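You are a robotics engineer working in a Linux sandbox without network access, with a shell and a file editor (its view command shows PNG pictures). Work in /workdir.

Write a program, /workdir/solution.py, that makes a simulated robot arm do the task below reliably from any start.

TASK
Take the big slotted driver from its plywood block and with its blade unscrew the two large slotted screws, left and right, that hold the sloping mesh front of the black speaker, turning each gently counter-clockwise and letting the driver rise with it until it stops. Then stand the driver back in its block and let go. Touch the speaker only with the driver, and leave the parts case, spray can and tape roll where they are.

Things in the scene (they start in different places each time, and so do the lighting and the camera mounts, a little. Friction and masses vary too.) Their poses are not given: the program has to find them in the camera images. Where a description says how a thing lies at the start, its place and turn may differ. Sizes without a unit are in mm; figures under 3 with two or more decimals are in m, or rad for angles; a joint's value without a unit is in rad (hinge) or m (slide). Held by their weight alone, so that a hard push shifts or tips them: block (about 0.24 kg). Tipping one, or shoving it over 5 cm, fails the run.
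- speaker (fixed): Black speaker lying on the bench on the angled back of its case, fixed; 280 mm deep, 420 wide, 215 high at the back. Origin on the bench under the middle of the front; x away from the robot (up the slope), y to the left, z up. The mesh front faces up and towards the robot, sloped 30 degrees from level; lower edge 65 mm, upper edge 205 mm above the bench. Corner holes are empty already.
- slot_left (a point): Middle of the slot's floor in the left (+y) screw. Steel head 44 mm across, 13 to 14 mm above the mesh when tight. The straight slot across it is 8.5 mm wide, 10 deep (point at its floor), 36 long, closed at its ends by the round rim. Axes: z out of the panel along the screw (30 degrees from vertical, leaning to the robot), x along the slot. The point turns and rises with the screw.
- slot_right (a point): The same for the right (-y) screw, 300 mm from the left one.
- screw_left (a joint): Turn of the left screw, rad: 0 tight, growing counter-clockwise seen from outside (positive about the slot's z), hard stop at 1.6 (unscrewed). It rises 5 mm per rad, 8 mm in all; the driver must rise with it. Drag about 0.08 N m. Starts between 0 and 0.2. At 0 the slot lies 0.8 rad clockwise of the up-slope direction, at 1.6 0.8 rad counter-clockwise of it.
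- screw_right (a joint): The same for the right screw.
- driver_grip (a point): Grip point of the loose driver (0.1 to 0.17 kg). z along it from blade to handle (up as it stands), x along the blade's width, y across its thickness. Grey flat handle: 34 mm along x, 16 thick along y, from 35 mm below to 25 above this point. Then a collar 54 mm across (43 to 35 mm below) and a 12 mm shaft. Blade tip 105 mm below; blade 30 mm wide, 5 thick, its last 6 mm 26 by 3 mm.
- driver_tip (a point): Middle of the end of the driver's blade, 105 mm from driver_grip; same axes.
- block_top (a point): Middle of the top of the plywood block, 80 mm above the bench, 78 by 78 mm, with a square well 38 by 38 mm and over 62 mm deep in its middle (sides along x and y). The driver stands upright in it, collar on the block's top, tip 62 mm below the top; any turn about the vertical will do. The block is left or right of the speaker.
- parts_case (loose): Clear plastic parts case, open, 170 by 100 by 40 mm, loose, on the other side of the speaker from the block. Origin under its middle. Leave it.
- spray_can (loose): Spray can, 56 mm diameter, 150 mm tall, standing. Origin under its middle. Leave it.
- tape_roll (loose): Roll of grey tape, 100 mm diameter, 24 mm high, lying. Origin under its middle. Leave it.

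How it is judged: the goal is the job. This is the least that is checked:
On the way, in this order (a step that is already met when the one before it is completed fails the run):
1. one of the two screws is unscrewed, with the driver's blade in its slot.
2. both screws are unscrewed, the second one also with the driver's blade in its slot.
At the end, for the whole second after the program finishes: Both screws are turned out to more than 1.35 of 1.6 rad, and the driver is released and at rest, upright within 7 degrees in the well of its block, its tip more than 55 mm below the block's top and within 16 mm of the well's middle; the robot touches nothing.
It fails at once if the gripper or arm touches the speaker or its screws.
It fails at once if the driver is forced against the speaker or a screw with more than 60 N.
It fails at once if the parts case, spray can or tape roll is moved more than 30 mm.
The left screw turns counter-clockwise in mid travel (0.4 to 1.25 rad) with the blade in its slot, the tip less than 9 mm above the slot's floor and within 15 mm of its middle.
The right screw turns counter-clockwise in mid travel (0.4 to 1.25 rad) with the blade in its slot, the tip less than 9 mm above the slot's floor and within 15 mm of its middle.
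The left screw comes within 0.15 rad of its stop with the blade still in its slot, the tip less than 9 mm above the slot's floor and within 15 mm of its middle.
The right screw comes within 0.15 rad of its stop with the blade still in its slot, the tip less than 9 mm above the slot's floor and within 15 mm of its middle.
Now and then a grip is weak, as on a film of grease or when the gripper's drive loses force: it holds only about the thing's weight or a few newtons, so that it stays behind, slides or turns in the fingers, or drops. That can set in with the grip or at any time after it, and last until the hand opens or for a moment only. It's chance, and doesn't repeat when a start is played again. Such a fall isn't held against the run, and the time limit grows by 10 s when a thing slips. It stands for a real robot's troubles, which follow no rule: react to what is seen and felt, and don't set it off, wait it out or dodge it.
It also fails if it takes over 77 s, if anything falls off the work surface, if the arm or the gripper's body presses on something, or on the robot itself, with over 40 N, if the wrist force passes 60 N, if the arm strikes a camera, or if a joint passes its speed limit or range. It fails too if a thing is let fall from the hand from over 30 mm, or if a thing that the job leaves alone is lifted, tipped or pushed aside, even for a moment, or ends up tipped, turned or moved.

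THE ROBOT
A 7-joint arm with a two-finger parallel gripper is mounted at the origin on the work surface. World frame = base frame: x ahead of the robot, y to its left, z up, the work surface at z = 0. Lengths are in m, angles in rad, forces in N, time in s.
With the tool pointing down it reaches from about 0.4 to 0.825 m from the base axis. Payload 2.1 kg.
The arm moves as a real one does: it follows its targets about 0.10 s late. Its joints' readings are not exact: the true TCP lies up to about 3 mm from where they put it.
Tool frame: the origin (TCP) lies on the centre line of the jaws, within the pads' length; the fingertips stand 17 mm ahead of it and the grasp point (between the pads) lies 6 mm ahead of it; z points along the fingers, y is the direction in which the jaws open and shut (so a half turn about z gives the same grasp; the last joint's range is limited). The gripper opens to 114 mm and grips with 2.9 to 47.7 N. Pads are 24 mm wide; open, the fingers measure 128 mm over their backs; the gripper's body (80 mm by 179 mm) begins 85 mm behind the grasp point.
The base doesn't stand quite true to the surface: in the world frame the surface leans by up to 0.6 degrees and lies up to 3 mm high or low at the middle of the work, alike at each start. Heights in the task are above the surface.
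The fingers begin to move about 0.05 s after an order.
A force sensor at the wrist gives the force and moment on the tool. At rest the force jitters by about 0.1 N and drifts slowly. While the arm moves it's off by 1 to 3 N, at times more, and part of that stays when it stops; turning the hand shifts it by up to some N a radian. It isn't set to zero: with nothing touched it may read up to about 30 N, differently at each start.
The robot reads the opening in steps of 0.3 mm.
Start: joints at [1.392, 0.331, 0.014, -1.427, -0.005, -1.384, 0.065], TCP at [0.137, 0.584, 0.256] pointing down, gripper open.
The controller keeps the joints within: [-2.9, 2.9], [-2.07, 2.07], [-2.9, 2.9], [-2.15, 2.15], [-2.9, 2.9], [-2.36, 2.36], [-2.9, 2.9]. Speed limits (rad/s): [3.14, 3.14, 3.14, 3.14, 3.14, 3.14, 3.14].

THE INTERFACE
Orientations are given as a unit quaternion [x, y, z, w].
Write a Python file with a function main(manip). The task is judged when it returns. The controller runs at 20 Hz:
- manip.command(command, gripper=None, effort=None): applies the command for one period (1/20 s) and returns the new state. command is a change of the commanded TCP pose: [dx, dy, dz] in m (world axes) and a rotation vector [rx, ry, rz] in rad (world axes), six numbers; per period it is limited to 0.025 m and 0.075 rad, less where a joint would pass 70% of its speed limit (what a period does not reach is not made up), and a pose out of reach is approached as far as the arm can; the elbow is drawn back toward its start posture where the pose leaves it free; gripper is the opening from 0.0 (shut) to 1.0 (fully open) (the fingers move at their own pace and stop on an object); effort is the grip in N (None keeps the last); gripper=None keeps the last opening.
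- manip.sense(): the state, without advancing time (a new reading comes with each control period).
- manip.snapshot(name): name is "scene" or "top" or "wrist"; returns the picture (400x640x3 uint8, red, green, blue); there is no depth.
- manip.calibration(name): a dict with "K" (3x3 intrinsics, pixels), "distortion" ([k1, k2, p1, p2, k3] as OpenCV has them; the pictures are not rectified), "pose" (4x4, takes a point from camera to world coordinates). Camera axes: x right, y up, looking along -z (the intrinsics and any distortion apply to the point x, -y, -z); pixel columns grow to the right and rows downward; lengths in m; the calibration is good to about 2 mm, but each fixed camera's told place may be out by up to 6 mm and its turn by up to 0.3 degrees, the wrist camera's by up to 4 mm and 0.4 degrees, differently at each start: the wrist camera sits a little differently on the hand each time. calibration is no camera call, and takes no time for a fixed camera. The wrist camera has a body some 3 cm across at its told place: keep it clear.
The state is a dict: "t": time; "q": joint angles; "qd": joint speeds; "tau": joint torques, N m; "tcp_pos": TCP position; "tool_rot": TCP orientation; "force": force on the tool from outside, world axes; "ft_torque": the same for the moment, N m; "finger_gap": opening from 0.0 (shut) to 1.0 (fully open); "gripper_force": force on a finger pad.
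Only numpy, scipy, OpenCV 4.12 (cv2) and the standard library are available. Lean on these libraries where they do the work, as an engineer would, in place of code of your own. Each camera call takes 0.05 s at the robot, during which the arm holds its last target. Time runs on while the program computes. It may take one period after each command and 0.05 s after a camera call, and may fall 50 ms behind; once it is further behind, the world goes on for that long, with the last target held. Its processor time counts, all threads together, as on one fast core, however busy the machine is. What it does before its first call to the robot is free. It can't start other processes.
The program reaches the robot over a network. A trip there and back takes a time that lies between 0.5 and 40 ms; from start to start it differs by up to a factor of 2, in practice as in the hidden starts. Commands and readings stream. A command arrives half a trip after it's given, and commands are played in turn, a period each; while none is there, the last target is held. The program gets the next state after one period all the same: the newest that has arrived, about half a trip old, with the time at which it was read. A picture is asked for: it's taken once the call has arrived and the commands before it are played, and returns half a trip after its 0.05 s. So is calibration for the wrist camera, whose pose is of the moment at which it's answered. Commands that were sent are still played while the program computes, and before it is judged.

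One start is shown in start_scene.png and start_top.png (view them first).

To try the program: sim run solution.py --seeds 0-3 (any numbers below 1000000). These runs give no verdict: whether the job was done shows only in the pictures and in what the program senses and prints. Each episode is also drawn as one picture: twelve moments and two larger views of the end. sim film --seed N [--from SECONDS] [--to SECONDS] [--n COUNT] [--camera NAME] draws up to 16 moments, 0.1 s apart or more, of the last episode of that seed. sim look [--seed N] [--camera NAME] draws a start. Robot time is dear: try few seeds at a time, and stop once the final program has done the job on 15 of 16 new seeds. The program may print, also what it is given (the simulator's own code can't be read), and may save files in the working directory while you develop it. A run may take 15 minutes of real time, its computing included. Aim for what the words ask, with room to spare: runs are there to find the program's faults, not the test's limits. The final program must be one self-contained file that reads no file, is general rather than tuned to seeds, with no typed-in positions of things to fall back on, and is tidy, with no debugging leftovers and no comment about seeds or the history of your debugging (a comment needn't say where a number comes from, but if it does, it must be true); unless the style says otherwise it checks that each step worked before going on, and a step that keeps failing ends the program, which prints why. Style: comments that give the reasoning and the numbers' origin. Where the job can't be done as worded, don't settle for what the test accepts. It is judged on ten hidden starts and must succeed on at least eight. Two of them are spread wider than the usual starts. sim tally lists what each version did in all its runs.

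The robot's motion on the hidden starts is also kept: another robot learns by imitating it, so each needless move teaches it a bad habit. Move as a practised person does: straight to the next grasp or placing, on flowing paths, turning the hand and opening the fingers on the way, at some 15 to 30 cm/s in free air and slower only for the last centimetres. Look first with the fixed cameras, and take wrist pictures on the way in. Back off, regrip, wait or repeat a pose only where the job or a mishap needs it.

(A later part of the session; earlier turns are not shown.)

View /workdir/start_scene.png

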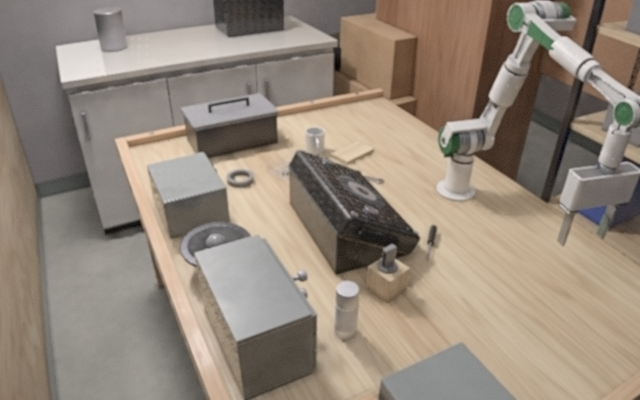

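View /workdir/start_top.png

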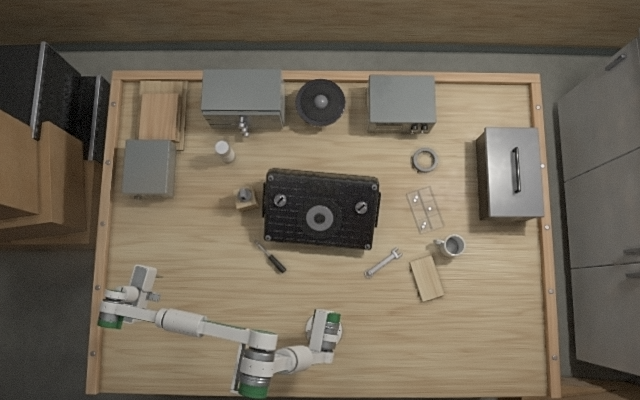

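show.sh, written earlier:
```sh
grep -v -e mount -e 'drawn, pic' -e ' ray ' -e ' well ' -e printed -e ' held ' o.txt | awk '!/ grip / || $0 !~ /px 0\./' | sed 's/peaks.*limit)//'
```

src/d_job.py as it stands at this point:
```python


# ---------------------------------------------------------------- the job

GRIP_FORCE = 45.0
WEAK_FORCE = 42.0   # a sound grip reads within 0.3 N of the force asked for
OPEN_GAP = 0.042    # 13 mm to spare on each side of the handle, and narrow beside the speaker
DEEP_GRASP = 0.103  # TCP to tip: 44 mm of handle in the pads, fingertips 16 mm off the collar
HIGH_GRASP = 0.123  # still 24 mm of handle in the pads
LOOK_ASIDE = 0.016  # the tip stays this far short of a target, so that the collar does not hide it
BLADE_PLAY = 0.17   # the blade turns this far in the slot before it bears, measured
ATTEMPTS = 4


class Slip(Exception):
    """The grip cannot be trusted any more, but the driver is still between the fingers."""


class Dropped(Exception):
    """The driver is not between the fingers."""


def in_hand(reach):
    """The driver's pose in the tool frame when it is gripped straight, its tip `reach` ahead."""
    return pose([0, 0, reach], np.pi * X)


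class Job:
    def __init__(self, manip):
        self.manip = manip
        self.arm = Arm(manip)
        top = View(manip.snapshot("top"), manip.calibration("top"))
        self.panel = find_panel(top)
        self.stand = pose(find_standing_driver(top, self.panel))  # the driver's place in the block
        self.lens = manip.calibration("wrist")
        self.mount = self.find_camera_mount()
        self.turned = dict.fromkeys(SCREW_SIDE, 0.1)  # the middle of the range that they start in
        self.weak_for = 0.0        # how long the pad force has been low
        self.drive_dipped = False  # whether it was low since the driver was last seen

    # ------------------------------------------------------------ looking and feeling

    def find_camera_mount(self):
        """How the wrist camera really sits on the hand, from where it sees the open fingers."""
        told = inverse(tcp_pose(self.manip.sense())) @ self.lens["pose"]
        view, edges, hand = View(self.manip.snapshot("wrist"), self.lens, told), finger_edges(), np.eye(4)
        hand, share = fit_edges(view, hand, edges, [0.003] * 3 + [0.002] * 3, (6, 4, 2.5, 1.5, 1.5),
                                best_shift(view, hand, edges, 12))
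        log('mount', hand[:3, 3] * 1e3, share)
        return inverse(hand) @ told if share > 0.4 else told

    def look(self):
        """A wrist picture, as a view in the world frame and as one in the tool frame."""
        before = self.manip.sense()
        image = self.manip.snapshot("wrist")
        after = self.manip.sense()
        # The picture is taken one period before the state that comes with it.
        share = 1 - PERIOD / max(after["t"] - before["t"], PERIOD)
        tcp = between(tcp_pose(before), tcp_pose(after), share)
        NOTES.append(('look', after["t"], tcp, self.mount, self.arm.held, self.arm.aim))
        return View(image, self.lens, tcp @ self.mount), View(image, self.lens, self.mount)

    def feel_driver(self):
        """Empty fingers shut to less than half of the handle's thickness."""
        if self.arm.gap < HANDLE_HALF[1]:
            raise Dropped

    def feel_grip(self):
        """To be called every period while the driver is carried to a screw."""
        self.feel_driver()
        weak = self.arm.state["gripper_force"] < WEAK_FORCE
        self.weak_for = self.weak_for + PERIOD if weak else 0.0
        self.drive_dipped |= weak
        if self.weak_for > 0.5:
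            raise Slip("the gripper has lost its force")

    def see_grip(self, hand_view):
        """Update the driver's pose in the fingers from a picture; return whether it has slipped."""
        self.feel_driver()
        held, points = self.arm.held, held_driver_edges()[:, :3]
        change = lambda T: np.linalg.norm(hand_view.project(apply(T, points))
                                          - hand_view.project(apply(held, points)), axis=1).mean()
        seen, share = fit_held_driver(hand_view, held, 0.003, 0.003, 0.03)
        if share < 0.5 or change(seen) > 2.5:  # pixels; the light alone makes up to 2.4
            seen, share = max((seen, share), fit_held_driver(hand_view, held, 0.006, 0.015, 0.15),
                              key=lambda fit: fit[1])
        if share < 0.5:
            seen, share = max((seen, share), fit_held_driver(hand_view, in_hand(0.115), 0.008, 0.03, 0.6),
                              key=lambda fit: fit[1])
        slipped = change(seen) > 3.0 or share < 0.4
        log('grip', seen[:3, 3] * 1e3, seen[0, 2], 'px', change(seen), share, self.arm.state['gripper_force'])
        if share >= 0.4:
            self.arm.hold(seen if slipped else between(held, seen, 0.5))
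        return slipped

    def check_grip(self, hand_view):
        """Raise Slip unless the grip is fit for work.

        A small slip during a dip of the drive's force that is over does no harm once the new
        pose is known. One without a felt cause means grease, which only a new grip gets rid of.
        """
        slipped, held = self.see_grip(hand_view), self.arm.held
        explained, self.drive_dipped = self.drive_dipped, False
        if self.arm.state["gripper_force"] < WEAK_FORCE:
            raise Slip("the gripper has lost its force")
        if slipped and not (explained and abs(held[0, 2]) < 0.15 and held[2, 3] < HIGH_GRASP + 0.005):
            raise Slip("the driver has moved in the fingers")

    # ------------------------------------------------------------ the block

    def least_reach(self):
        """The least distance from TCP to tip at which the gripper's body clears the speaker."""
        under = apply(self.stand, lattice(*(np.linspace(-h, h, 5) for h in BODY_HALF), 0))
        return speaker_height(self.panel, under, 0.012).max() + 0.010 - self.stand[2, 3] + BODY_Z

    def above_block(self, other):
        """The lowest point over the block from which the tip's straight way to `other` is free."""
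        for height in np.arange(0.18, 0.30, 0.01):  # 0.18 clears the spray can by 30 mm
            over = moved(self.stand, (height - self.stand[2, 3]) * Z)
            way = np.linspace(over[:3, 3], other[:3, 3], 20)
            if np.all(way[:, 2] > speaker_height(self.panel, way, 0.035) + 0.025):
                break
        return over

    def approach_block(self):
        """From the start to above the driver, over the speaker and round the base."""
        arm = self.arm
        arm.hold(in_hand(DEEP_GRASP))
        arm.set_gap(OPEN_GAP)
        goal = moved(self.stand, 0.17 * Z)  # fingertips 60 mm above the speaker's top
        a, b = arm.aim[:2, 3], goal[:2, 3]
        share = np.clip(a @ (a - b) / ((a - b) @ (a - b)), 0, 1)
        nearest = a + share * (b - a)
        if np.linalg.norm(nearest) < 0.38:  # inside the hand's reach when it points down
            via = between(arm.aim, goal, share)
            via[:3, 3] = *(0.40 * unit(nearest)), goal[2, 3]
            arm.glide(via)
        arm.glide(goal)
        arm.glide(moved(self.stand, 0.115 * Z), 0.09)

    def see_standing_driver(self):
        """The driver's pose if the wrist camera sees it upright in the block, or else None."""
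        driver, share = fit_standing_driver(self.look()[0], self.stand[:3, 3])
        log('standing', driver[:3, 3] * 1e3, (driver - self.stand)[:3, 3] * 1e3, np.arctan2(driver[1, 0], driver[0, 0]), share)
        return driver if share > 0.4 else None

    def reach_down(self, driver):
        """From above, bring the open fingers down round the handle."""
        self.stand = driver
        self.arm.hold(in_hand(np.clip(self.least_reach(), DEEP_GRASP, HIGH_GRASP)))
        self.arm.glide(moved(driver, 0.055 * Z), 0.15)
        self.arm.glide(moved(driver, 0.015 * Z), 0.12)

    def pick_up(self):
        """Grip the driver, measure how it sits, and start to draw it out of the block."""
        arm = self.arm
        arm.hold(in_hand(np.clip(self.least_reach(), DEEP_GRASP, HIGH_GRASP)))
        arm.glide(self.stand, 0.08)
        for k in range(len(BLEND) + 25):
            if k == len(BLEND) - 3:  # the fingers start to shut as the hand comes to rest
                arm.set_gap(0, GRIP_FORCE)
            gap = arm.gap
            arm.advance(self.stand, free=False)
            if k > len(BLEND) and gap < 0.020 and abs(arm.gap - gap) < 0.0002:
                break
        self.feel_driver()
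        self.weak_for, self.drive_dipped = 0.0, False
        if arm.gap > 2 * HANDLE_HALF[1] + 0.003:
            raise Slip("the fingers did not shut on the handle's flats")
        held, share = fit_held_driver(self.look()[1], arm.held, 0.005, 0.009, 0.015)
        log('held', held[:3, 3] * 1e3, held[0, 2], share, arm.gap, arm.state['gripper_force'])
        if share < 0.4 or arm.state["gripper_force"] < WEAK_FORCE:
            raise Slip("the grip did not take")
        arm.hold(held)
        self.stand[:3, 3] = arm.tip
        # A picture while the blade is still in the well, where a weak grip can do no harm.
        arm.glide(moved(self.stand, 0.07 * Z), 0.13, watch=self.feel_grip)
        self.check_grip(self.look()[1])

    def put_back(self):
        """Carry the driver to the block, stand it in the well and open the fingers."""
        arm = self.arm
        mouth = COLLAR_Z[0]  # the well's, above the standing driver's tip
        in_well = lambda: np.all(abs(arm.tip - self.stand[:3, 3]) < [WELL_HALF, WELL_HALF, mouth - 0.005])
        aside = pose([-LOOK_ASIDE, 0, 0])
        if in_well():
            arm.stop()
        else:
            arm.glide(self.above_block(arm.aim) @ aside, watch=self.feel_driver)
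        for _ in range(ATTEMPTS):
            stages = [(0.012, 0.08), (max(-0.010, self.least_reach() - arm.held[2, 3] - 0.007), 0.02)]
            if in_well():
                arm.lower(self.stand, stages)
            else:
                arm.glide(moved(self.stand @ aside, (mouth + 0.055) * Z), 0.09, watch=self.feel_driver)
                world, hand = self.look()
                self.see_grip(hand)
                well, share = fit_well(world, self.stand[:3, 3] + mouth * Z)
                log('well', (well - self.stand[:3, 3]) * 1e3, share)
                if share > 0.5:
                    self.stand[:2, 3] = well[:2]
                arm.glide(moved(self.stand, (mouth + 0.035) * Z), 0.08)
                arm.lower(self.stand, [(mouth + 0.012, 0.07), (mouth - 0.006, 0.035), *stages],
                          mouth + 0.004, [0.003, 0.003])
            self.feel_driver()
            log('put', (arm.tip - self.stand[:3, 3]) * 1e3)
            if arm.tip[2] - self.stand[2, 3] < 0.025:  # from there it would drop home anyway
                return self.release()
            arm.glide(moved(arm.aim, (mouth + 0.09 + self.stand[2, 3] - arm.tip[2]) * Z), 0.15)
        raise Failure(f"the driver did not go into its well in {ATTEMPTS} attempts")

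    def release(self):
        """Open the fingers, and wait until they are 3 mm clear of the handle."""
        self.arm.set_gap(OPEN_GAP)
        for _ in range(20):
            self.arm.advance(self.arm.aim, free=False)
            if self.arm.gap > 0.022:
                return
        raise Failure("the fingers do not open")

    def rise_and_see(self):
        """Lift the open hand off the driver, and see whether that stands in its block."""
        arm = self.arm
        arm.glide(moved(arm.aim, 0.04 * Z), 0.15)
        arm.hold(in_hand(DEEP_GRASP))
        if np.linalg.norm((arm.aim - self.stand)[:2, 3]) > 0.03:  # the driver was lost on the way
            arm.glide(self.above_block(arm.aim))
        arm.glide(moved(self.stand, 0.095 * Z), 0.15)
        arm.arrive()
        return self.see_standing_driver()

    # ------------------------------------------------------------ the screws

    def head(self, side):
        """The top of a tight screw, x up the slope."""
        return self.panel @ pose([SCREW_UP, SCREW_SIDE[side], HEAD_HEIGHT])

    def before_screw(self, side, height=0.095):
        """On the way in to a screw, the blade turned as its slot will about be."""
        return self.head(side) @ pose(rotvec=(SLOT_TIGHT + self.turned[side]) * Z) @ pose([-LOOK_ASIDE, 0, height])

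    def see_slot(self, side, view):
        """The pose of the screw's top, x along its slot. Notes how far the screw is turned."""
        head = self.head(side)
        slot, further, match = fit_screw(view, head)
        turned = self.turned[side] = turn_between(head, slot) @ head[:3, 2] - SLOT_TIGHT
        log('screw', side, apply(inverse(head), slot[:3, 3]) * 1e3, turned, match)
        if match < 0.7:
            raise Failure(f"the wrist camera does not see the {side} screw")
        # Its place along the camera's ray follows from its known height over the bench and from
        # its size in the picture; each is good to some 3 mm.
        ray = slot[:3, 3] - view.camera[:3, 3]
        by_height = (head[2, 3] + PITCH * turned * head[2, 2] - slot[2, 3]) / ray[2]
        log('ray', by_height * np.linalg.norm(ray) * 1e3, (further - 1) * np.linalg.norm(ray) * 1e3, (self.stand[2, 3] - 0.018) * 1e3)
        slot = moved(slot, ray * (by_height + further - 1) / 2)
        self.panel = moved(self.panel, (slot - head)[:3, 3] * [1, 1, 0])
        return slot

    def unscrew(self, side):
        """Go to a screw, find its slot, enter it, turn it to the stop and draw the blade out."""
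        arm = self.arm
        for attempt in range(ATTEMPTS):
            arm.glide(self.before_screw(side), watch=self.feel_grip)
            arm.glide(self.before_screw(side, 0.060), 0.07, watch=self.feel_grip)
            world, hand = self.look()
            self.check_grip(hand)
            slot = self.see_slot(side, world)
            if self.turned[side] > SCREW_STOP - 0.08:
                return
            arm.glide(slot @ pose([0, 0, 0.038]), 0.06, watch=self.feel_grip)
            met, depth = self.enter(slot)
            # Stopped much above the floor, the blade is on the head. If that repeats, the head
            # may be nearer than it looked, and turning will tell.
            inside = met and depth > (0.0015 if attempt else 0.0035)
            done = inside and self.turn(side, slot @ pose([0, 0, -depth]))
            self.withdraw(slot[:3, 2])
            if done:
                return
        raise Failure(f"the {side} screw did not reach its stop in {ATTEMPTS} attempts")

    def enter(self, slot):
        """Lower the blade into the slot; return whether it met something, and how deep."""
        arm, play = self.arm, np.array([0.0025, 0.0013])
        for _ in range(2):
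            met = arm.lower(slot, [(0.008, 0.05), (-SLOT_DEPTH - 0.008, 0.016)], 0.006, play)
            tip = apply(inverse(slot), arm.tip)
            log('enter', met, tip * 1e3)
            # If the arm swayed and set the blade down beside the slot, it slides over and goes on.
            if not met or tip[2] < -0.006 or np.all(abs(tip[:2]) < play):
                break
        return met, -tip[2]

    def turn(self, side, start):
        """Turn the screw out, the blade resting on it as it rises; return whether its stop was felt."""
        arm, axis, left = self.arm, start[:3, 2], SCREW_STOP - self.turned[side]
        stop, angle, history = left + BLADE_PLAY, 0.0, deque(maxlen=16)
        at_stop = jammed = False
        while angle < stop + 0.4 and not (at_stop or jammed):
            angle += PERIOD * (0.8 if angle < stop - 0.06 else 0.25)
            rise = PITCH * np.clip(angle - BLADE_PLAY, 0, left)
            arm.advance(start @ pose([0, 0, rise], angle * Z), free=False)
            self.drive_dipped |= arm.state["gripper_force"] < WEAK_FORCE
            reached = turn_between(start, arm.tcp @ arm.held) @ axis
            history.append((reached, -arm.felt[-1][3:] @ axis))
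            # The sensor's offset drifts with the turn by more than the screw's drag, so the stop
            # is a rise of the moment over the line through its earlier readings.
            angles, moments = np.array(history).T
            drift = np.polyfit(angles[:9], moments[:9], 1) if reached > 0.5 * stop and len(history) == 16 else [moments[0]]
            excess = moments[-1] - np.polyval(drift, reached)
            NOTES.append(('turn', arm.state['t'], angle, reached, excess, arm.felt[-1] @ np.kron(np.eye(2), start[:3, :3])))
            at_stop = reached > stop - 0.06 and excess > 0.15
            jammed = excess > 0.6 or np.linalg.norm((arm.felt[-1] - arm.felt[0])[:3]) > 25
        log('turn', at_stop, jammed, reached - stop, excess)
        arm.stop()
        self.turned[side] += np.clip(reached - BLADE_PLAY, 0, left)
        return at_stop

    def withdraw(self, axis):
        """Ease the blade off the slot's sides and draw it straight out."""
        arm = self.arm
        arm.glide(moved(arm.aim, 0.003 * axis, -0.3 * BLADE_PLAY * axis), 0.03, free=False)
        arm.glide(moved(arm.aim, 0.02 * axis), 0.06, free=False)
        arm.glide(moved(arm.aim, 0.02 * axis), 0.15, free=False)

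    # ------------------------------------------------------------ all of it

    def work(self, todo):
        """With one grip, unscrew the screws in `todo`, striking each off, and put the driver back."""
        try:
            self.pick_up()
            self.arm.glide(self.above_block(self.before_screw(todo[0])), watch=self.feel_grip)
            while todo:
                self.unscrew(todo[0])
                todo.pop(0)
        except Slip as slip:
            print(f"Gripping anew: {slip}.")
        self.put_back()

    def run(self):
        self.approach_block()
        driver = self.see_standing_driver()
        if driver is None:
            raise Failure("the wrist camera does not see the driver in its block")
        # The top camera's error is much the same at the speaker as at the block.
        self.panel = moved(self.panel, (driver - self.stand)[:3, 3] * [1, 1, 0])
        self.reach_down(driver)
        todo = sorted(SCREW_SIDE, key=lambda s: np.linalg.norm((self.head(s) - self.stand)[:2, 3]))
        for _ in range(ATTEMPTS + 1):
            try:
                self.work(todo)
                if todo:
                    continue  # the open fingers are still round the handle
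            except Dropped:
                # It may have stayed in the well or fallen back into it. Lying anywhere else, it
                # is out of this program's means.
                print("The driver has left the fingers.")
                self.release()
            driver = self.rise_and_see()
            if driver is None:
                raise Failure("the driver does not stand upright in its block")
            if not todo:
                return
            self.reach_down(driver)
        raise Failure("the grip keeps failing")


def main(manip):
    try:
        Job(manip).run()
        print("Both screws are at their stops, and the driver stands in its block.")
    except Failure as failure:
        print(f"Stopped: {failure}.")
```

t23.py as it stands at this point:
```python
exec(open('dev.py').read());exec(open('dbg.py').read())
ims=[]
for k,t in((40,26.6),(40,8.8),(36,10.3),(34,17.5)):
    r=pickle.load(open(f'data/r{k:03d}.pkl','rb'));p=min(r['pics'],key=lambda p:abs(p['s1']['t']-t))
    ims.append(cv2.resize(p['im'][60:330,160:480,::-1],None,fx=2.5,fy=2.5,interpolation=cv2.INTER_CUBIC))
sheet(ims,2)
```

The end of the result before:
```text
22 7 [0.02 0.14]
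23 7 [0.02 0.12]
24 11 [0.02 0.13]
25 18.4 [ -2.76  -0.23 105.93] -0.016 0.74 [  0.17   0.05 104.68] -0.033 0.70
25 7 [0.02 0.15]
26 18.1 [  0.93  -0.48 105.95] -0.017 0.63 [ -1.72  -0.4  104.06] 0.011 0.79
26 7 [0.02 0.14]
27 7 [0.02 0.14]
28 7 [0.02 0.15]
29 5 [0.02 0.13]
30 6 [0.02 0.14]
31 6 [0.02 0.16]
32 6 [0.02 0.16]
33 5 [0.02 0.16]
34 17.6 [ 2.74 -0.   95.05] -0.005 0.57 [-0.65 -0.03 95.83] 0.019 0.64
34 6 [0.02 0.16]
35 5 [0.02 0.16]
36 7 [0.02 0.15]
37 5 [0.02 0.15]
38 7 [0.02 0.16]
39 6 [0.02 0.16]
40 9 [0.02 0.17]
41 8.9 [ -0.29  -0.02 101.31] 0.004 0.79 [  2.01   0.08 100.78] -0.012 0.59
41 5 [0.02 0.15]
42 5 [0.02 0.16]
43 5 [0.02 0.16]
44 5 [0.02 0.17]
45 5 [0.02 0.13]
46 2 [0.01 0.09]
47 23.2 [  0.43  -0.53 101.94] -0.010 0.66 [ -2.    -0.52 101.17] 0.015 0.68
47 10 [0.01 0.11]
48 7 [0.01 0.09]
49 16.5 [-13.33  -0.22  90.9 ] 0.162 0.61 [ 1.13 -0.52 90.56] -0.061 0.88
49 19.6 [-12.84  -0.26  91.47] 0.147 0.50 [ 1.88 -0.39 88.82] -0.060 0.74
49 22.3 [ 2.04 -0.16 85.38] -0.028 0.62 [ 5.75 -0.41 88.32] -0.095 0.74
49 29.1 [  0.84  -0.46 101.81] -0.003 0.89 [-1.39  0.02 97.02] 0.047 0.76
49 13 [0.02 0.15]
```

```bash
cd /workdir; python3 - <<'E'
def sub(f,a,b):
    s=open(f).read();assert s.count(a)==1,(f,a,s.count(a));open(f,'w').write(s.replace(a,b))
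f='src/d_job.py'
s=open(f).read();i=s.index('        if share < 0.5 or change(seen) > 2.5');j=s.index('        slipped = change')
s=s[:i]+'''        if self.drive_dipped or share < 0.5 or change(seen) > 2.5:  # pixels; the light makes up to 2.4
            # It may then be anywhere from the collar on the fingertips to the handle's end in them.
            anywhere = fit_held_driver(hand_view, in_hand(0.112), 0.008, 0.027, 0.5)
            refined = fit_held_driver(hand_view, anywhere[0], 0.003, 0.003, 0.03)
            seen, share = max((seen, share), anywhere, refined, key=lambda fit: fit[1])
'''+s[j:]
open(f,'w').write(s)
sub(f,'''        """Empty fingers shut to less than half of the handle's thickness."""
        if self.arm.gap < HANDLE_HALF[1]:
            raise Dropped
''','''        """Note a low pad force, and raise Dropped if the fingers have shut on nothing."""
        self.drive_dipped |= self.arm.state["gripper_force"] < WEAK_FORCE
        if self.arm.gap < HANDLE_HALF[1]:
            raise Dropped
''')
sub(f,'''        self.drive_dipped |= weak
''','')
sub(f,'''            self.drive_dipped |= arm.state["gripper_force"] < WEAK_FORCE
            reached''','''            self.feel_driver()
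            reached''')
sub(f,'''            jammed = excess > 0.6 or''','''            # A jam adds 0.25 N m each period; drag and drift together make 0.3 in four.
            jammed = moments[-1] - moments[-5:][0] > 0.55 or''')
E
python3 mkdev.py; python3 - <<'E'
exec(open('dev.py').read());exec(open('dbg.py').read())
X_=[]
for k in range(22,50):
    r=pickle.load(open(f'data/r{k:03d}.pkl','rb'));T=[n for n in r['notes'] if n[0]=='turn'];runs=[]
    for a,b in zip([None]+T,T):
        if a is None or b[1]-a[1]>1:runs.append([])
        runs[-1].append(-b[5][5])
    X_+=[(np.array(x[4:])-x[:-4]).max() for x in runs]
print(np.sort(X_))
E
grep -n "jammed" dev.py
cat dev.py > fb.py; cat >> fb.py <<'E'
_c=_W.command
def _cmd(s,c,gripper=None,effort=None):
    if gripper==0 and not hasattr(s,'t0'): s.t0=_T[0]
    if gripper and hasattr(s,'t0'): s.t0=1e9
    weak=hasattr(s,'t0') and _T[0]-s.t0>4.5
    return _c(s,c,gripper,2.9 if weak else effort)
_W.command=_cmd
E
sim run dev.py --seeds 101 > o.txt; sh show.sh; sim run fb.py --seeds 36,37 > o.txt; sh show.sh
```

```text
[0.09 0.1  0.11 0.12 0.12 0.12 0.12 0.14 0.15 0.16 0.16 0.17 0.17 0.17 0.17 0.17 0.17 0.18 0.18 0.18 0.18 0.18 0.18 0.18 0.18 0.18 0.19 0.19 0.19 0.19 0.19 0.19 0.2
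 0.2  0.2  0.2  0.2  0.2  0.21 0.21 0.21 0.21 0.21 0.21 0.21 0.22 0.22 0.22 0.22 0.23 0.23 0.24 0.25 0.25 0.26 0.26 0.28]
995:        at_stop = jammed = False
996:        while angle < stop + 0.4 and not (at_stop or jammed):
1013:            jammed = moments[-1] - moments[-5:][0] > 0.55 or np.linalg.norm((arm.felt[-1] - arm.felt[0])[:3]) > 25
1014:        log('turn', at_stop, jammed, reached - stop, excess)
seed 101: ran (32.18 s, 0.06 s of it while the program computed)
  : {'wrist_N': 14.07, 'joint_speed': 0.52}
    4.6 standing [ 581.59 -326.9    16.67] [-2.41  1.1  -1.33] -0.255 0.81
    9.0 screw right [ 4.02  1.73 -0.  ] 0.065 0.966
    11.8 enter True [ -0.61  -0.13 -10.96]
    14.6 turn True False 0.033 0.17
    17.2 screw left [-1.07  1.42  0.  ] 0.186 0.95
    20.0 enter True [ -0.18   0.01 -12.1 ]
    22.7 turn True False 0.041 0.185
    29.4 put [-0.01  0.25  0.03]
    30.8 standing [ 585.26 -329.7    17.3 ] [-0.2   0.14 -2.08] -0.337 0.772
    Both screws are at their stops, and the driver stands in its block.
    saved 50
1 run
seed 36: ran (43.17 s, 0.22 s of it while the program computed)
  : {'wrist_N': 13.28, 'joint_speed': 0.54}
    5.0 standing [ 544.55 -422.88   17.42] [ 5.55  4.12 -0.58] -0.057 0.671
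    9.4 grip [  3.95  -0.14 115.33] -0.025 px 1.598 0.566 44.774
    9.4 screw right [ 1.1  -0.81  0.  ] 0.1 0.938
    11.9 enter True [ 0.46 -0.71 -7.53]
    15.7 turn False False 0.314 -0.125
    The right screw is not at its stop yet; looking again.
    Gripping anew: the gripper has lost its force.
    19.1 grip [ -2.6   -0.29 116.17] -0.021 px 9.192 0.829 2.9
    22.2 put [-0.23  0.31 -1.29]
    26.1 screw right [-2.09 -0.18  0.  ] 1.61 0.919
    28.0 screw left [3.55 0.22 0.  ] 0.024 0.949
    30.8 enter True [ -0.36   0.02 -10.63]
    33.6 turn True False 0.042 0.181
    40.6 put [ 0.12 -0.04  0.34]
    41.8 standing [ 542.92 -422.35   18.47] [ 0.57  0.26 -1.36] -0.179 0.812
    Both screws are at their stops, and the driver stands in its block.
    saved 52
seed 37: ran (41.93 s, 0.11 s of it while the program computed)
  : {'wrist_N': 9.22, 'joint_speed': 0.56}
    4.4 standing [ 449.79 -320.23   18.97] [-2.21 -1.23  0.97] -0.378 0.785
    6.8 grip [ -0.55  -0.24 109.11] -0.01 px 5.448 0.763 45.0
    8.8 screw right [ 1.84 -1.59  0.  ] 0.083 0.954
    11.6 enter True [  0.55  -0.32 -11.15]
    15.4 turn False False 0.311 0.01
    The right screw is not at its stop yet; looking again.
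    Gripping anew: the gripper has lost its force.
    18.6 grip [ -6.79  -0.18 106.41] 0.047 px 4.034 0.908 2.9
    21.4 put [0.12 0.14 0.21]
    25.5 screw right [-1.77 -0.9   0.  ] 1.607 0.964
    27.4 screw left [ 5.99 -0.11 -0.  ] 0.028 0.941
    29.9 enter True [-0.08 -0.46 -6.54]
    33.0 turn True False 0.102 0.164
    39.1 put [-0.1   0.16 -0.41]
    40.5 standing [ 451.79 -322.41   17.34] [ 0.44 -0.5  -1.61] -0.456 0.734
    Both screws are at their stops, and the driver stands in its block.
    saved 51
2 run
```

```bash
cd /workdir; python3 - <<'E'
f='src/d_job.py';s=open(f).read()
a='''            jammed = moments[-1] - moments[-5:][0] > 0.55 or np.linalg.norm((arm.felt[-1] - arm.felt[0])[:3]) > 25
'''
assert a in s
s=s.replace(a,'''            pushed = np.linalg.norm((arm.felt[-1] - arm.felt[0])[:3]) > 25  # N, well short of the 60 allowed
            jammed = pushed or moments[-1] - moments[-5:][0] > 0.55
''').replace('''            # A jam adds 0.25 N m each period; drag and drift together make 0.3 in four.
            pushed = np.linalg.norm((arm.felt[-1] - arm.felt[0])[:3]) > 25  # N, well short of the 60 allowed
''','''            pushed = np.linalg.norm((arm.felt[-1] - arm.felt[0])[:3]) > 25  # N, well short of the 60 allowed
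            # A jam adds 0.25 N m each period; drag and drift together make under 0.3 in four.
''')
open(f,'w').write(s)
E
python3 build.py; python3 mkdev.py; sed -n '1,30p;/^# -* the arm/,/^# -* the job/p' solution.py; sim run solution.py --seeds 200-207 | grep -v -e drawn -e printed | sed 's/peaks.*limit)//'
```

```text
"""Unscrew the speaker's two slotted screws with the big driver, and stand it back in its block.

The top camera finds the speaker and the driver to a centimetre or two. The slot leaves the blade
under 3 mm to each side, so the last step to everything is taken from a wrist picture on the way
in. That picture shows the driver in the fingers beside its target, and the errors of the arm and
of the camera's mount largely cancel between the two. Depth, which a picture gives poorly, and the
screw's stop are felt with the wrist sensor.

A weak grip shows in the pad force or in the wrist picture. The driver is then stood in its block
and gripped anew, and the work goes on with the screws that are left.
"""
from collections import deque

import cv2
import numpy as np
from scipy.spatial.transform import Rotation

cv2.setNumThreads(1)  # all threads' processor time is charged, so more of them gain nothing

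X, Y, Z = np.eye(3)


class Failure(Exception):
    """The job cannot go on; the message says why."""


# ---------------------------------------------------------------- geometry

def pose(position=(0, 0, 0), rotvec=(0, 0, 0)):
    """4x4 pose from a position and a rotation vector."""
# ---------------------------------------------------------------- the arm

PERIOD = 0.05
LAG = 0.125        # from a command to the reading that shows it, measured
TOUCH_FORCE = 2.5  # N; on a slow move the sensor wanders by about 1
START_TCP = np.array([0.137, 0.584, 0.256])
FREE_SPEED = 0.27  # m/s in free air
TURN_SPEED = 1.1   # rad/s in free air; with the base's swing the last joint stays under its 2.2
BLEND = np.hanning(13)[1:-1] / np.hanning(13).sum()  # rounds starts and corners over 0.55 s

# From a fit of the arm's links to its readings.
SHOULDER = np.array([0, 0, 0.214])
WRIST = np.array([0, 0, -0.323])  # in the tool frame
ELBOW_RATE = 0.40                 # m of shoulder-to-wrist distance per rad, when it is folded
ELBOW_FOLDED = -2.09              # keeps 0.06 rad from the joint's limit


def tcp_pose(state):
    return pose(state["tcp_pos"], Rotation.from_quat(state["tool_rot"]).as_rotvec())


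def between(A, B, share):
    return moved(A, share * (B[:3, 3] - A[:3, 3]), share * turn_between(A, B))


class Arm:
    """Moves a frame that is fixed in the hand: the driver's tip, or where that is to be."""

    def __init__(self, manip):
        self.manip = manip
        self.state = manip.sense()
        # The controller starts from the stated start pose, pointing down; the joints' play puts
        # the first reading some 2 mm off it.
        start = moved(self.tcp, limited(START_TCP - self.tcp[:3, 3], 0.003), np.cross(self.tcp[:3, 2], -Z))
        self.sent = deque([(self.state["t"] - k * PERIOD, start) for k in (1, 0)], maxlen=12)
        self.felt = deque(maxlen=8)  # the latest forces and moments
        self.gripper = self.effort = None
        self.held = np.eye(4)  # the moved frame, in the tool frame
        self.restart(self.target)

    @property
    def tcp(self):
        return tcp_pose(self.state)

    @property
    def target(self):
        """The controller's target, as far as it is known."""
        return self.sent[-1][1]

    @property
    def tip(self):
        """Where the moved frame's origin is, by the latest reading."""
        return apply(self.tcp, self.held[:3, 3])

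    @property
    def gap(self):
        return self.state["finger_gap"] * FULL_GAP

    def set_gap(self, gap, effort=None):
        """The fingers follow from the next command on."""
        self.gripper, self.effort = gap / FULL_GAP, effort

    def restart(self, tcp):
        """Begin a new path, from rest at `tcp`."""
        self.path = deque([tcp] * len(BLEND), maxlen=len(BLEND))
        self.aim = tcp @ self.held

    def hold(self, frame):
        """From now on move this frame, given in the tool frame."""
        self.aim = self.aim @ inverse(self.held) @ frame
        self.held = frame

    def tcp_for(self, aim):
        """The TCP pose that puts the held frame at `aim`.

        Close to the base the tilted hand would fold the elbow past its limit. The hand then
        leans outwards about the tip, for which the slot has play. It never leans by more than
        it is tilted, so it stays upright at the block.
        """
        nearest = (np.linalg.norm(apply(self.tcp, WRIST) - SHOULDER)
                   - ELBOW_RATE * (self.state["q"][3] - ELBOW_FOLDED))
        leaned = aim
        for _ in range(3):
            wrist = apply(leaned @ inverse(self.held), WRIST)
            short = nearest - np.linalg.norm(wrist - SHOULDER)
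            if short > 0:
                lever = np.cross(wrist - aim[:3, 3], unit(wrist - SHOULDER))
                leaned = moved(leaned, rotvec=lever * short / (lever @ lever))
        tilt = np.linalg.norm(aim[:2, 2])
        return moved(aim, rotvec=limited(turn_between(aim, leaned), tilt)) @ inverse(self.held)

    def send(self, tcp):
        """Command a TCP pose for one period."""
        change = np.r_[limited(tcp[:3, 3] - self.target[:3, 3], 0.024),
                       limited(turn_between(self.target, tcp), 0.072)]
        self.state = self.manip.command(change, gripper=self.gripper, effort=self.effort)
        if self.state["t"] - self.sent[-1][0] > 1.5 * PERIOD:  # the target stood still for a picture
            self.sent.append((self.state["t"] - PERIOD, self.target))
        self.sent.append((self.state["t"], moved(self.target, change[:3], change[3:])))
        self.felt.append(np.r_[self.state["force"], self.state["ft_torque"]])

    def trim(self, shift, turn=(0, 0, 0)):
        """Note that the tip is this far from where it was sent; the next command makes up for it."""
        for k, (t, T) in enumerate(list(self.sent)):
            self.sent[k] = t, moved(T @ self.held, shift, turn) @ inverse(self.held)

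    def make_up_lost_motion(self):
        """The controller drops what a joint cannot do in a period; notice that and send it again.

        Small errors are left to the joints' own servos, since chasing them sets the arm swaying.
        """
        times = [t for t, _ in self.sent]
        at = np.interp(self.state["t"] - LAG, times, range(len(times)))
        i = min(int(at), len(times) - 2)
        before, after = self.sent[i][1] @ self.held, self.sent[i + 1][1] @ self.held
        expected, actual = between(before, after, at - i), self.tcp @ self.held
        shift, turn = (actual - expected)[:3, 3], turn_between(expected, actual)
        # The lag is known only to half a period, so half a step more is no error either.
        shift -= limited(shift, 0.004 + 0.5 * np.linalg.norm((after - before)[:3, 3]))
        turn -= limited(turn, 0.015 + 0.5 * np.linalg.norm(turn_between(before, after)))
        if shift.any() or turn.any():
            self.trim(0.15 * shift, 0.15 * turn)

    def advance(self, aim, free=True):
        """One period along the rounded path, whose unrounded head is now at `aim`.

        `free` says that nothing is being touched, so that any error is the arm's own.
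        """
        self.aim = aim
        self.path.append(self.tcp_for(aim))
        mean = np.tensordot(BLEND, np.array(self.path) @ self.held, 1)
        u, _, vt = np.linalg.svd(mean[:3, :3])
        mean[:3, :3] = u @ vt
        if free:
            self.make_up_lost_motion()
        self.send(mean @ inverse(self.held))

    def glide(self, goal, speed=FREE_SPEED, free=True, watch=lambda: None):
        """Head straight for `goal`, without stopping: the next move blends in."""
        start = self.aim
        time = max(np.linalg.norm(goal[:3, 3] - start[:3, 3]) / speed,
                   np.linalg.norm(turn_between(start, goal)) / TURN_SPEED)
        steps = max(1, round(time / PERIOD))
        for k in range(1, steps + 1):
            self.advance(between(start, goal, k / steps), free)
            watch()

    def arrive(self):
        """Run out the blend, which brings the arm to rest at its aim."""
        for _ in BLEND:
            self.advance(self.aim)

    def stop(self):
        """Stop at once where the arm is, which also takes the pressure off a contact."""
        self.restart(self.tcp)
        self.send(self.tcp)

    def lower(self, frame, stages, gate=None, play=None):
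        """Go down the z axis of `frame` until the tip meets something; return whether it did.

        `stages` are pairs of a height and the speed down to it. A joint that reverses sticks
        and pulls the tip aside for a moment, so the tip passes the height `gate` only once it
        is within `play` of the axis along x and y.
        """
        height, waited, run_out = apply(inverse(frame), self.aim[:3, 3])[2], 0, len(BLEND) + 3
        while run_out:
            was = apply(inverse(frame), self.tip)
            speed = next((v for low, v in stages if height > low), 0)
            run_out -= speed == 0
            if gate is not None and height <= gate:
                if np.all(abs(was[:2]) < play) or waited > 60:
                    gate = None
                else:
                    speed, waited = 0, waited + 1
                    if waited % 25 == 0:  # a stuck joint comes free within a second; this lasts
                        self.trim(frame[:3, :2] @ was[:2])
            height -= speed * PERIOD
            self.advance(frame @ pose([0, 0, height]), free=False)
            # The sensor's offset wanders, more so at speed, but a contact builds up far faster.
            push = np.array(self.felt)[:, :3] @ frame[:3, 2]
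            pace = np.linalg.norm(apply(inverse(frame), self.tip) - was) / PERIOD
            if push[-1] - np.median(push[:-2]) > TOUCH_FORCE + 70 * pace:
                self.stop()
                return True
        return False


# ---------------------------------------------------------------- the job
seed 200: ran (29.22 s, 0.09 s of it while the program computed)
  : {'wrist_N': 12.16, 'joint_speed': 0.45}
    Both screws are at their stops, and the driver stands in its block.
seed 201: ran (28.97 s, 0.09 s of it while the program computed)
  : {'wrist_N': 13.66, 'joint_speed': 0.58}
    Both screws are at their stops, and the driver stands in its block.
seed 202: ran (31.22 s, 0.07 s of it while the program computed)
  : {'wrist_N': 12.72, 'joint_speed': 0.56}
    Both screws are at their stops, and the driver stands in its block.
seed 203: ran (29.49 s, 0.08 s of it while the program computed)
  : {'wrist_N': 13.43, 'joint_speed': 0.48}
    Both screws are at their stops, and the driver stands in its block.
seed 204: ran (28.77 s, 0.06 s of it while the program computed)
  : {'wrist_N': 15.44, 'joint_speed': 0.37}
    Both screws are at their stops, and the driver stands in its block.
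seed 205: ran (29.14 s, 0.07 s of it while the program computed)
  : {'wrist_N': 19.48, 'joint_speed': 0.45}
    Both screws are at their stops, and the driver stands in its block.
seed 206: ran (38.97 s, 0.07 s of it while the program computed)
  : {'wrist_N': 18.12, 'joint_speed': 0.58}
    The left screw is not at its stop yet; looking again.
    Both screws are at their stops, and the driver stands in its block.
seed 207: ran (30.99 s, 0.12 s of it while the program computed)
  : {'wrist_N': 10.95, 'joint_speed': 0.55}
    Both screws are at their stops, and the driver stands in its block.
8 run
```

```bash
cd /workdir; sim run solution.py --seeds 208-215 | grep -v -e drawn -e printed | sed 's/peaks.*limit)//'; sim film --seed 206 --from 17 --to 30 --n 16 --camera wrist; ls pics/film*_2[01][0-9].png
```

```text
seed 208: ran (32.64 s, 0.12 s of it while the program computed)
  : {'wrist_N': 11.81, 'joint_speed': 0.59}
    Both screws are at their stops, and the driver stands in its block.
seed 209: ran (30.72 s, 0.1 s of it while the program computed)
  : {'wrist_N': 14.28, 'joint_speed': 0.54}
    Both screws are at their stops, and the driver stands in its block.
seed 210: ran (33.33 s, 0.12 s of it while the program computed)
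  : {'wrist_N': 14.4, 'joint_speed': 0.56}
    Both screws are at their stops, and the driver stands in its block.
seed 211: ran (30.06 s, 0.08 s of it while the program computed)
  : {'wrist_N': 13.47, 'joint_speed': 0.37}
    Both screws are at their stops, and the driver stands in its block.
seed 212: ran (32.19 s, 0.05 s of it while the program computed)
  : {'wrist_N': 15.63, 'joint_speed': 0.54}
    Both screws are at their stops, and the driver stands in its block.
seed 213: ran (28.87 s, 0.05 s of it while the program computed)
  : {'wrist_N': 14.97, 'joint_speed': 0.37}
    Both screws are at their stops, and the driver stands in its block.
seed 214: ran (30.63 s, 0.06 s of it while the program computed)
  : {'wrist_N': 12.46, 'joint_speed': 0.52}
    Both screws are at their stops, and the driver stands in its block.
seed 215: ran (29.22 s, 0.1 s of it while the program computed)
  : {'wrist_N': 15.66, 'joint_speed': 0.42}
    Both screws are at their stops, and the driver stands in its block.
8 run
picture: /workdir/pics/part_3_206.png
pics/film_102_208.png
pics/film_102_209.png
pics/film_102_210.png
pics/film_102_211.png
pics/film_102_212.png
pics/film_102_213.png
pics/film_102_214.png
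pics/film_102_215.png
pics/film_94_200.png
pics/film_94_201.png
pics/film_94_202.png
pics/film_94_203.png
pics/film_94_204.png
pics/film_94_205.png
pics/film_94_206.png
pics/film_94_207.png
```

```bash
cd /workdir; python3 - <<'E'
import cv2,glob,numpy as np
fs=sorted(glob.glob('pics/film*_2[01][0-9].png'),key=lambda f:f[-7:]);ims=[]
for f in fs:
    im=cv2.imread(f);w=cv2.resize(im[770:1000,190:390],(261,300));t=cv2.resize(im[820:970,790:1000],(420,300),interpolation=cv2.INTER_CUBIC)
    o=np.hstack([w,t]);cv2.putText(o,f[-7:-4],(5,25),0,.8,(0,0,255),2);ims.append(o)
ims+=[ims[0]*0]*2
cv2.imwrite('m.png',np.vstack([np.hstack(ims[i:i+3]) for i in range(0,18,3)]))
E
```

View /workdir/m.png

View /workdir/pics/part_3_206.png

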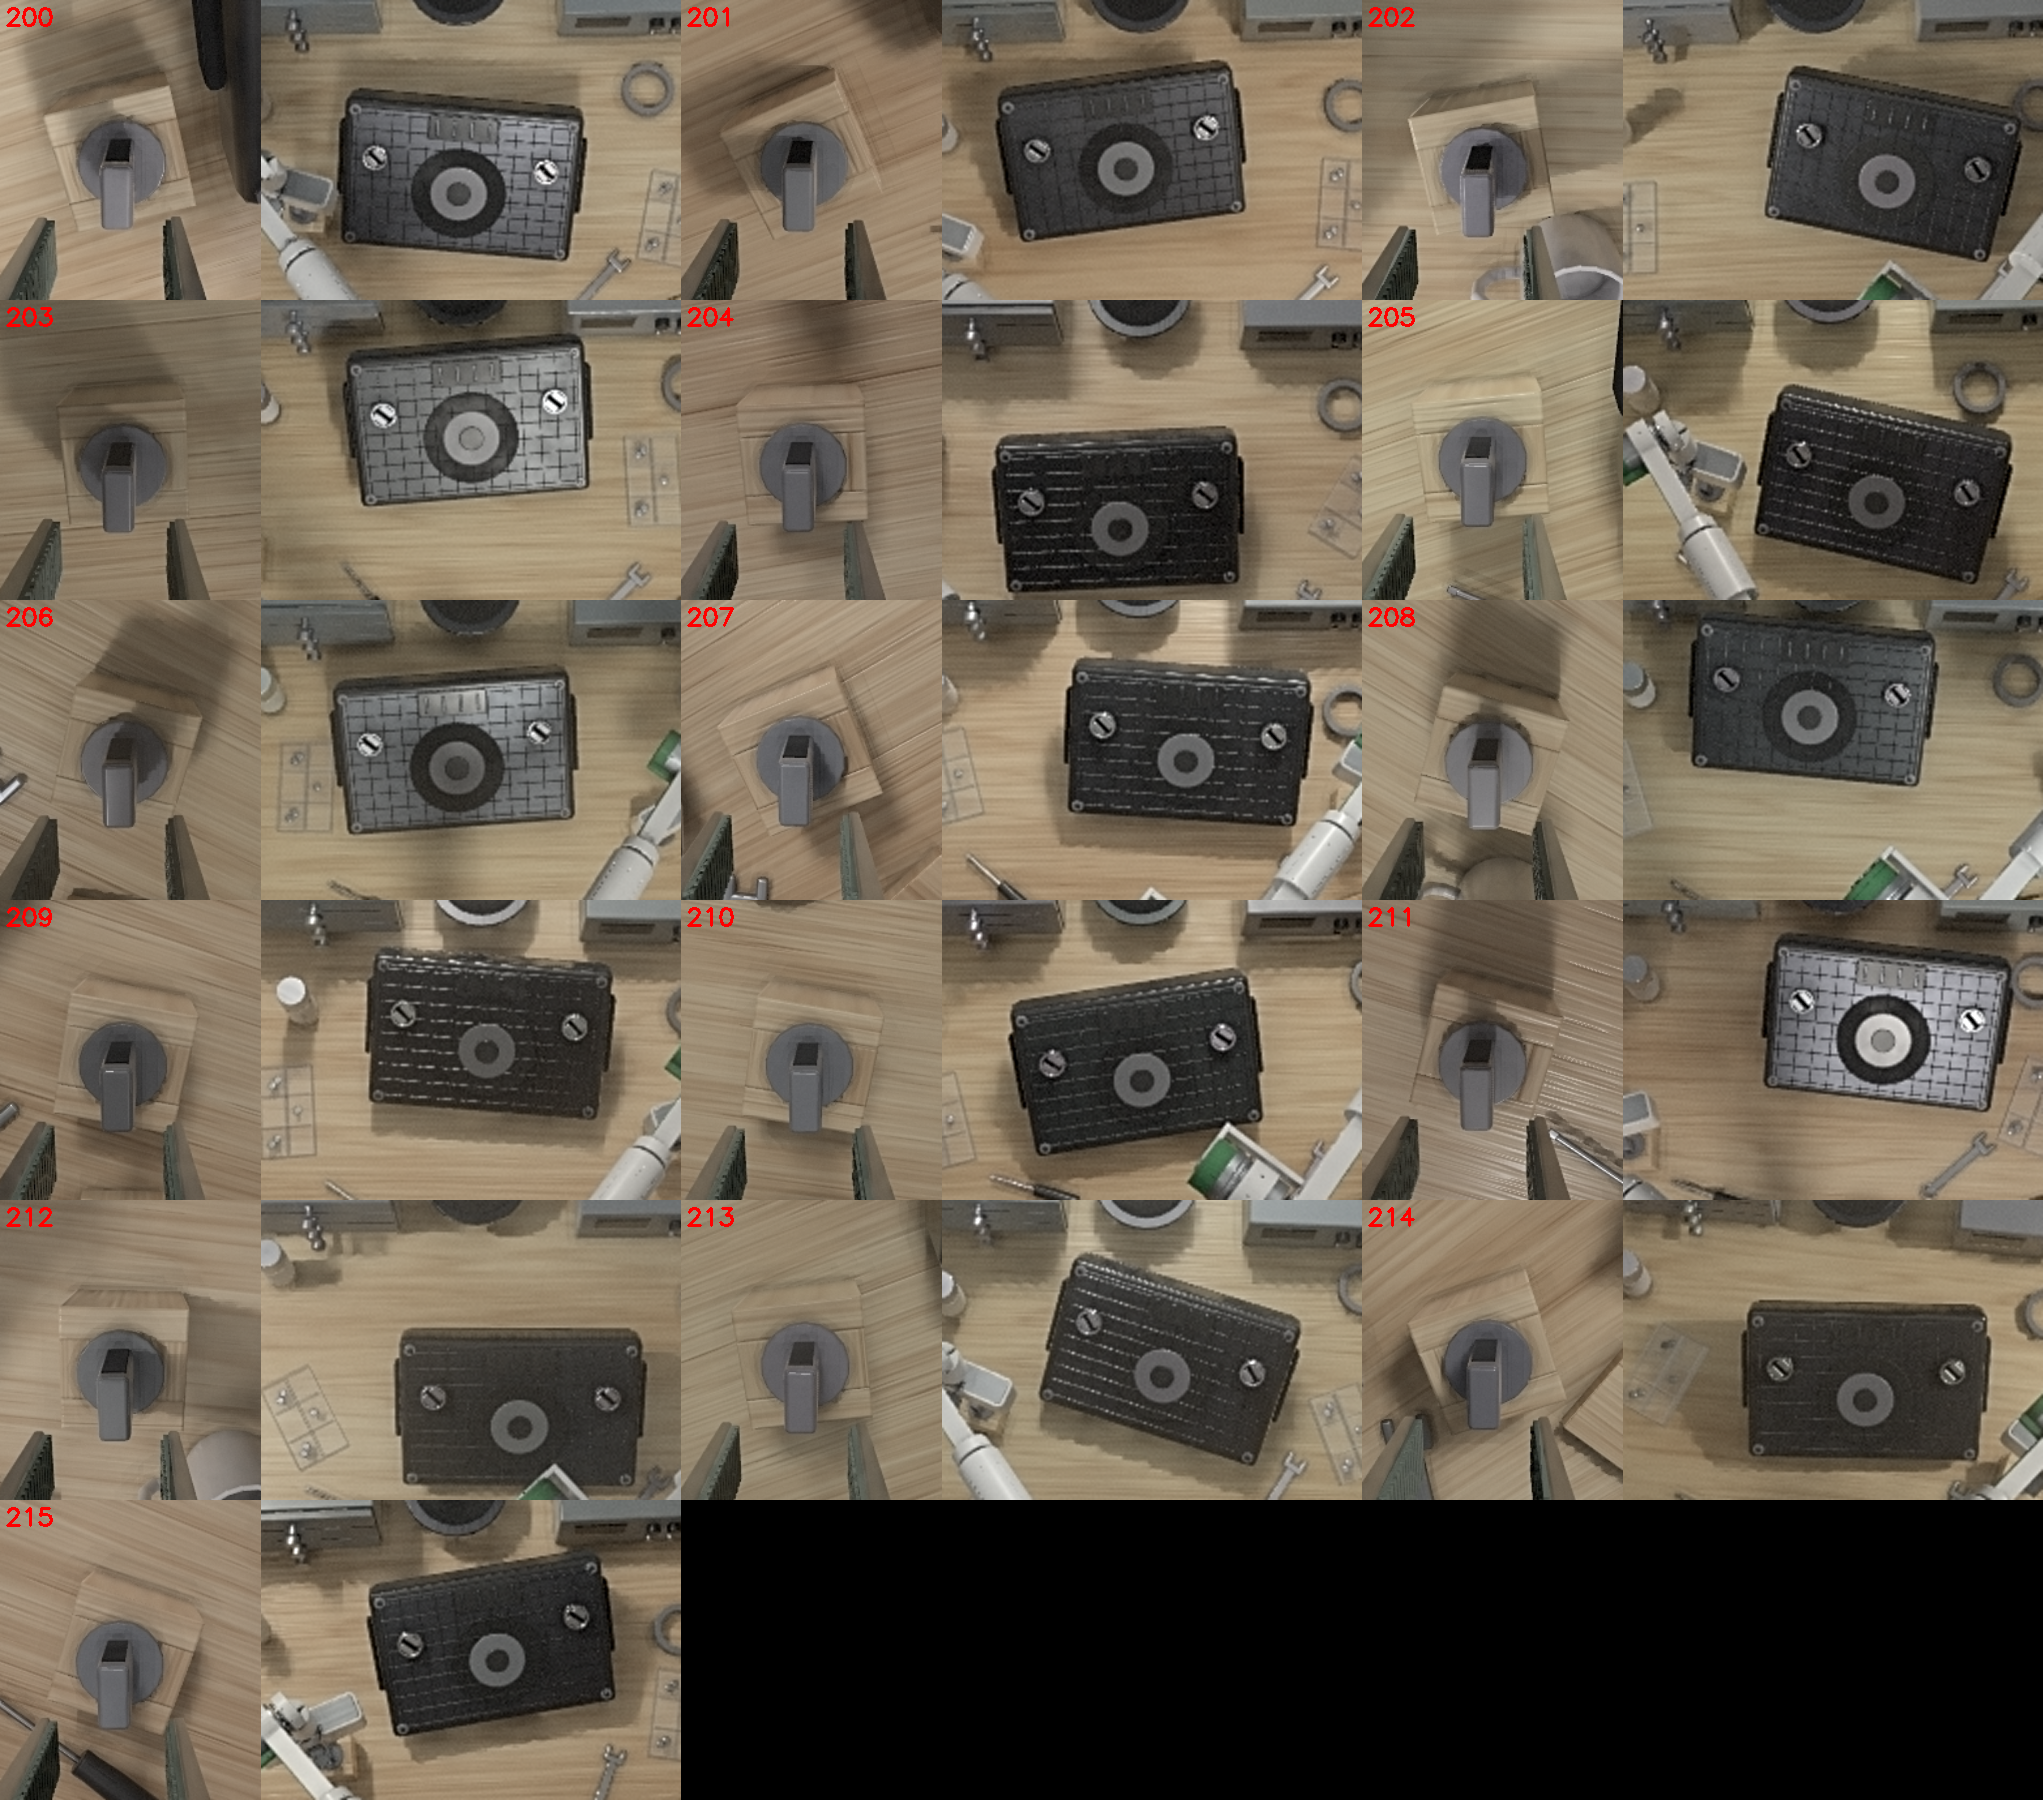

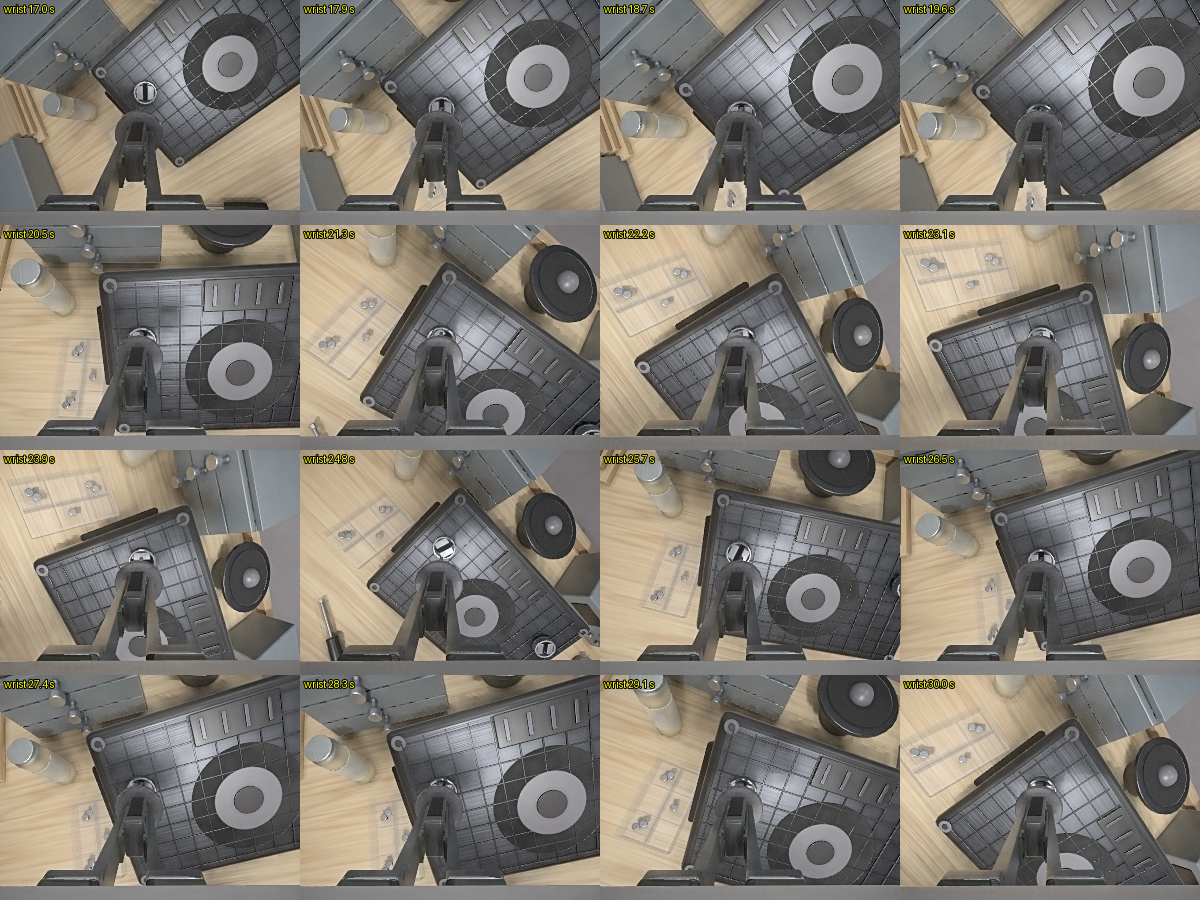

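```bash
cd /workdir; sim tally | tail -22; grep -n -i -E 'seed|NOTES\.|[^.]log\(|open\(|pickle' solution.py; wc -l solution.py
```

```text
versions 1-7: 38 runs
version 8, dev.py: 4 runs, on seeds 3,7,9-10; peak wrist force 11 N, highest fall 0 mm, largest shift of a thing to be left alone 0 mm
version 9, dev.py: 12 runs, on seeds 11-22; peak wrist force 14 N, highest fall 0 mm, largest shift of a thing to be left alone 0 mm
version 10, dev.py: 12 runs, on seeds 15,23-33; peak wrist force 18 N, highest fall 0 mm, largest shift of a thing to be left alone 0 mm
version 11, dev.py: 5 runs, on seeds 23,27,31-33; peak wrist force 15 N, highest fall 0 mm, largest shift of a thing to be left alone 0 mm
version 12, fa.py: 1 runs, on seeds 34; peak wrist force 4 N, highest fall 18 mm, largest shift of a thing to be left alone 0 mm
version 13, fb.py: 1 runs, on seeds 35; peak wrist force 11 N, highest fall 0 mm, largest shift of a thing to be left alone 0 mm
version 14, fc.py: 1 runs, on seeds 34; peak wrist force 14 N, highest fall 23 mm, largest shift of a thing to be left alone 0 mm
version 15, solution.py: 8 runs, on seeds 100-107; peak wrist force 16 N, highest fall 0 mm, largest shift of a thing to be left alone 0 mm
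version 16, dev.py: 1 runs, on seeds 101; peak wrist force 18 N, highest fall 0 mm, largest shift of a thing to be left alone 0 mm
version 17, dev.py: 1 runs, on seeds 101; peak wrist force 14 N, highest fall 0 mm, largest shift of a thing to be left alone 0 mm
version 18, fb.py: 2 runs, on seeds 36-37; peak wrist force 13 N, highest fall 0 mm, largest shift of a thing to be left alone 0 mm
version 19, solution.py as it stands: 16 runs, on seeds 200-215; peak wrist force 20 N, highest fall 0 mm, largest shift of a thing to be left alone 0 mm
1060 solution.py
```

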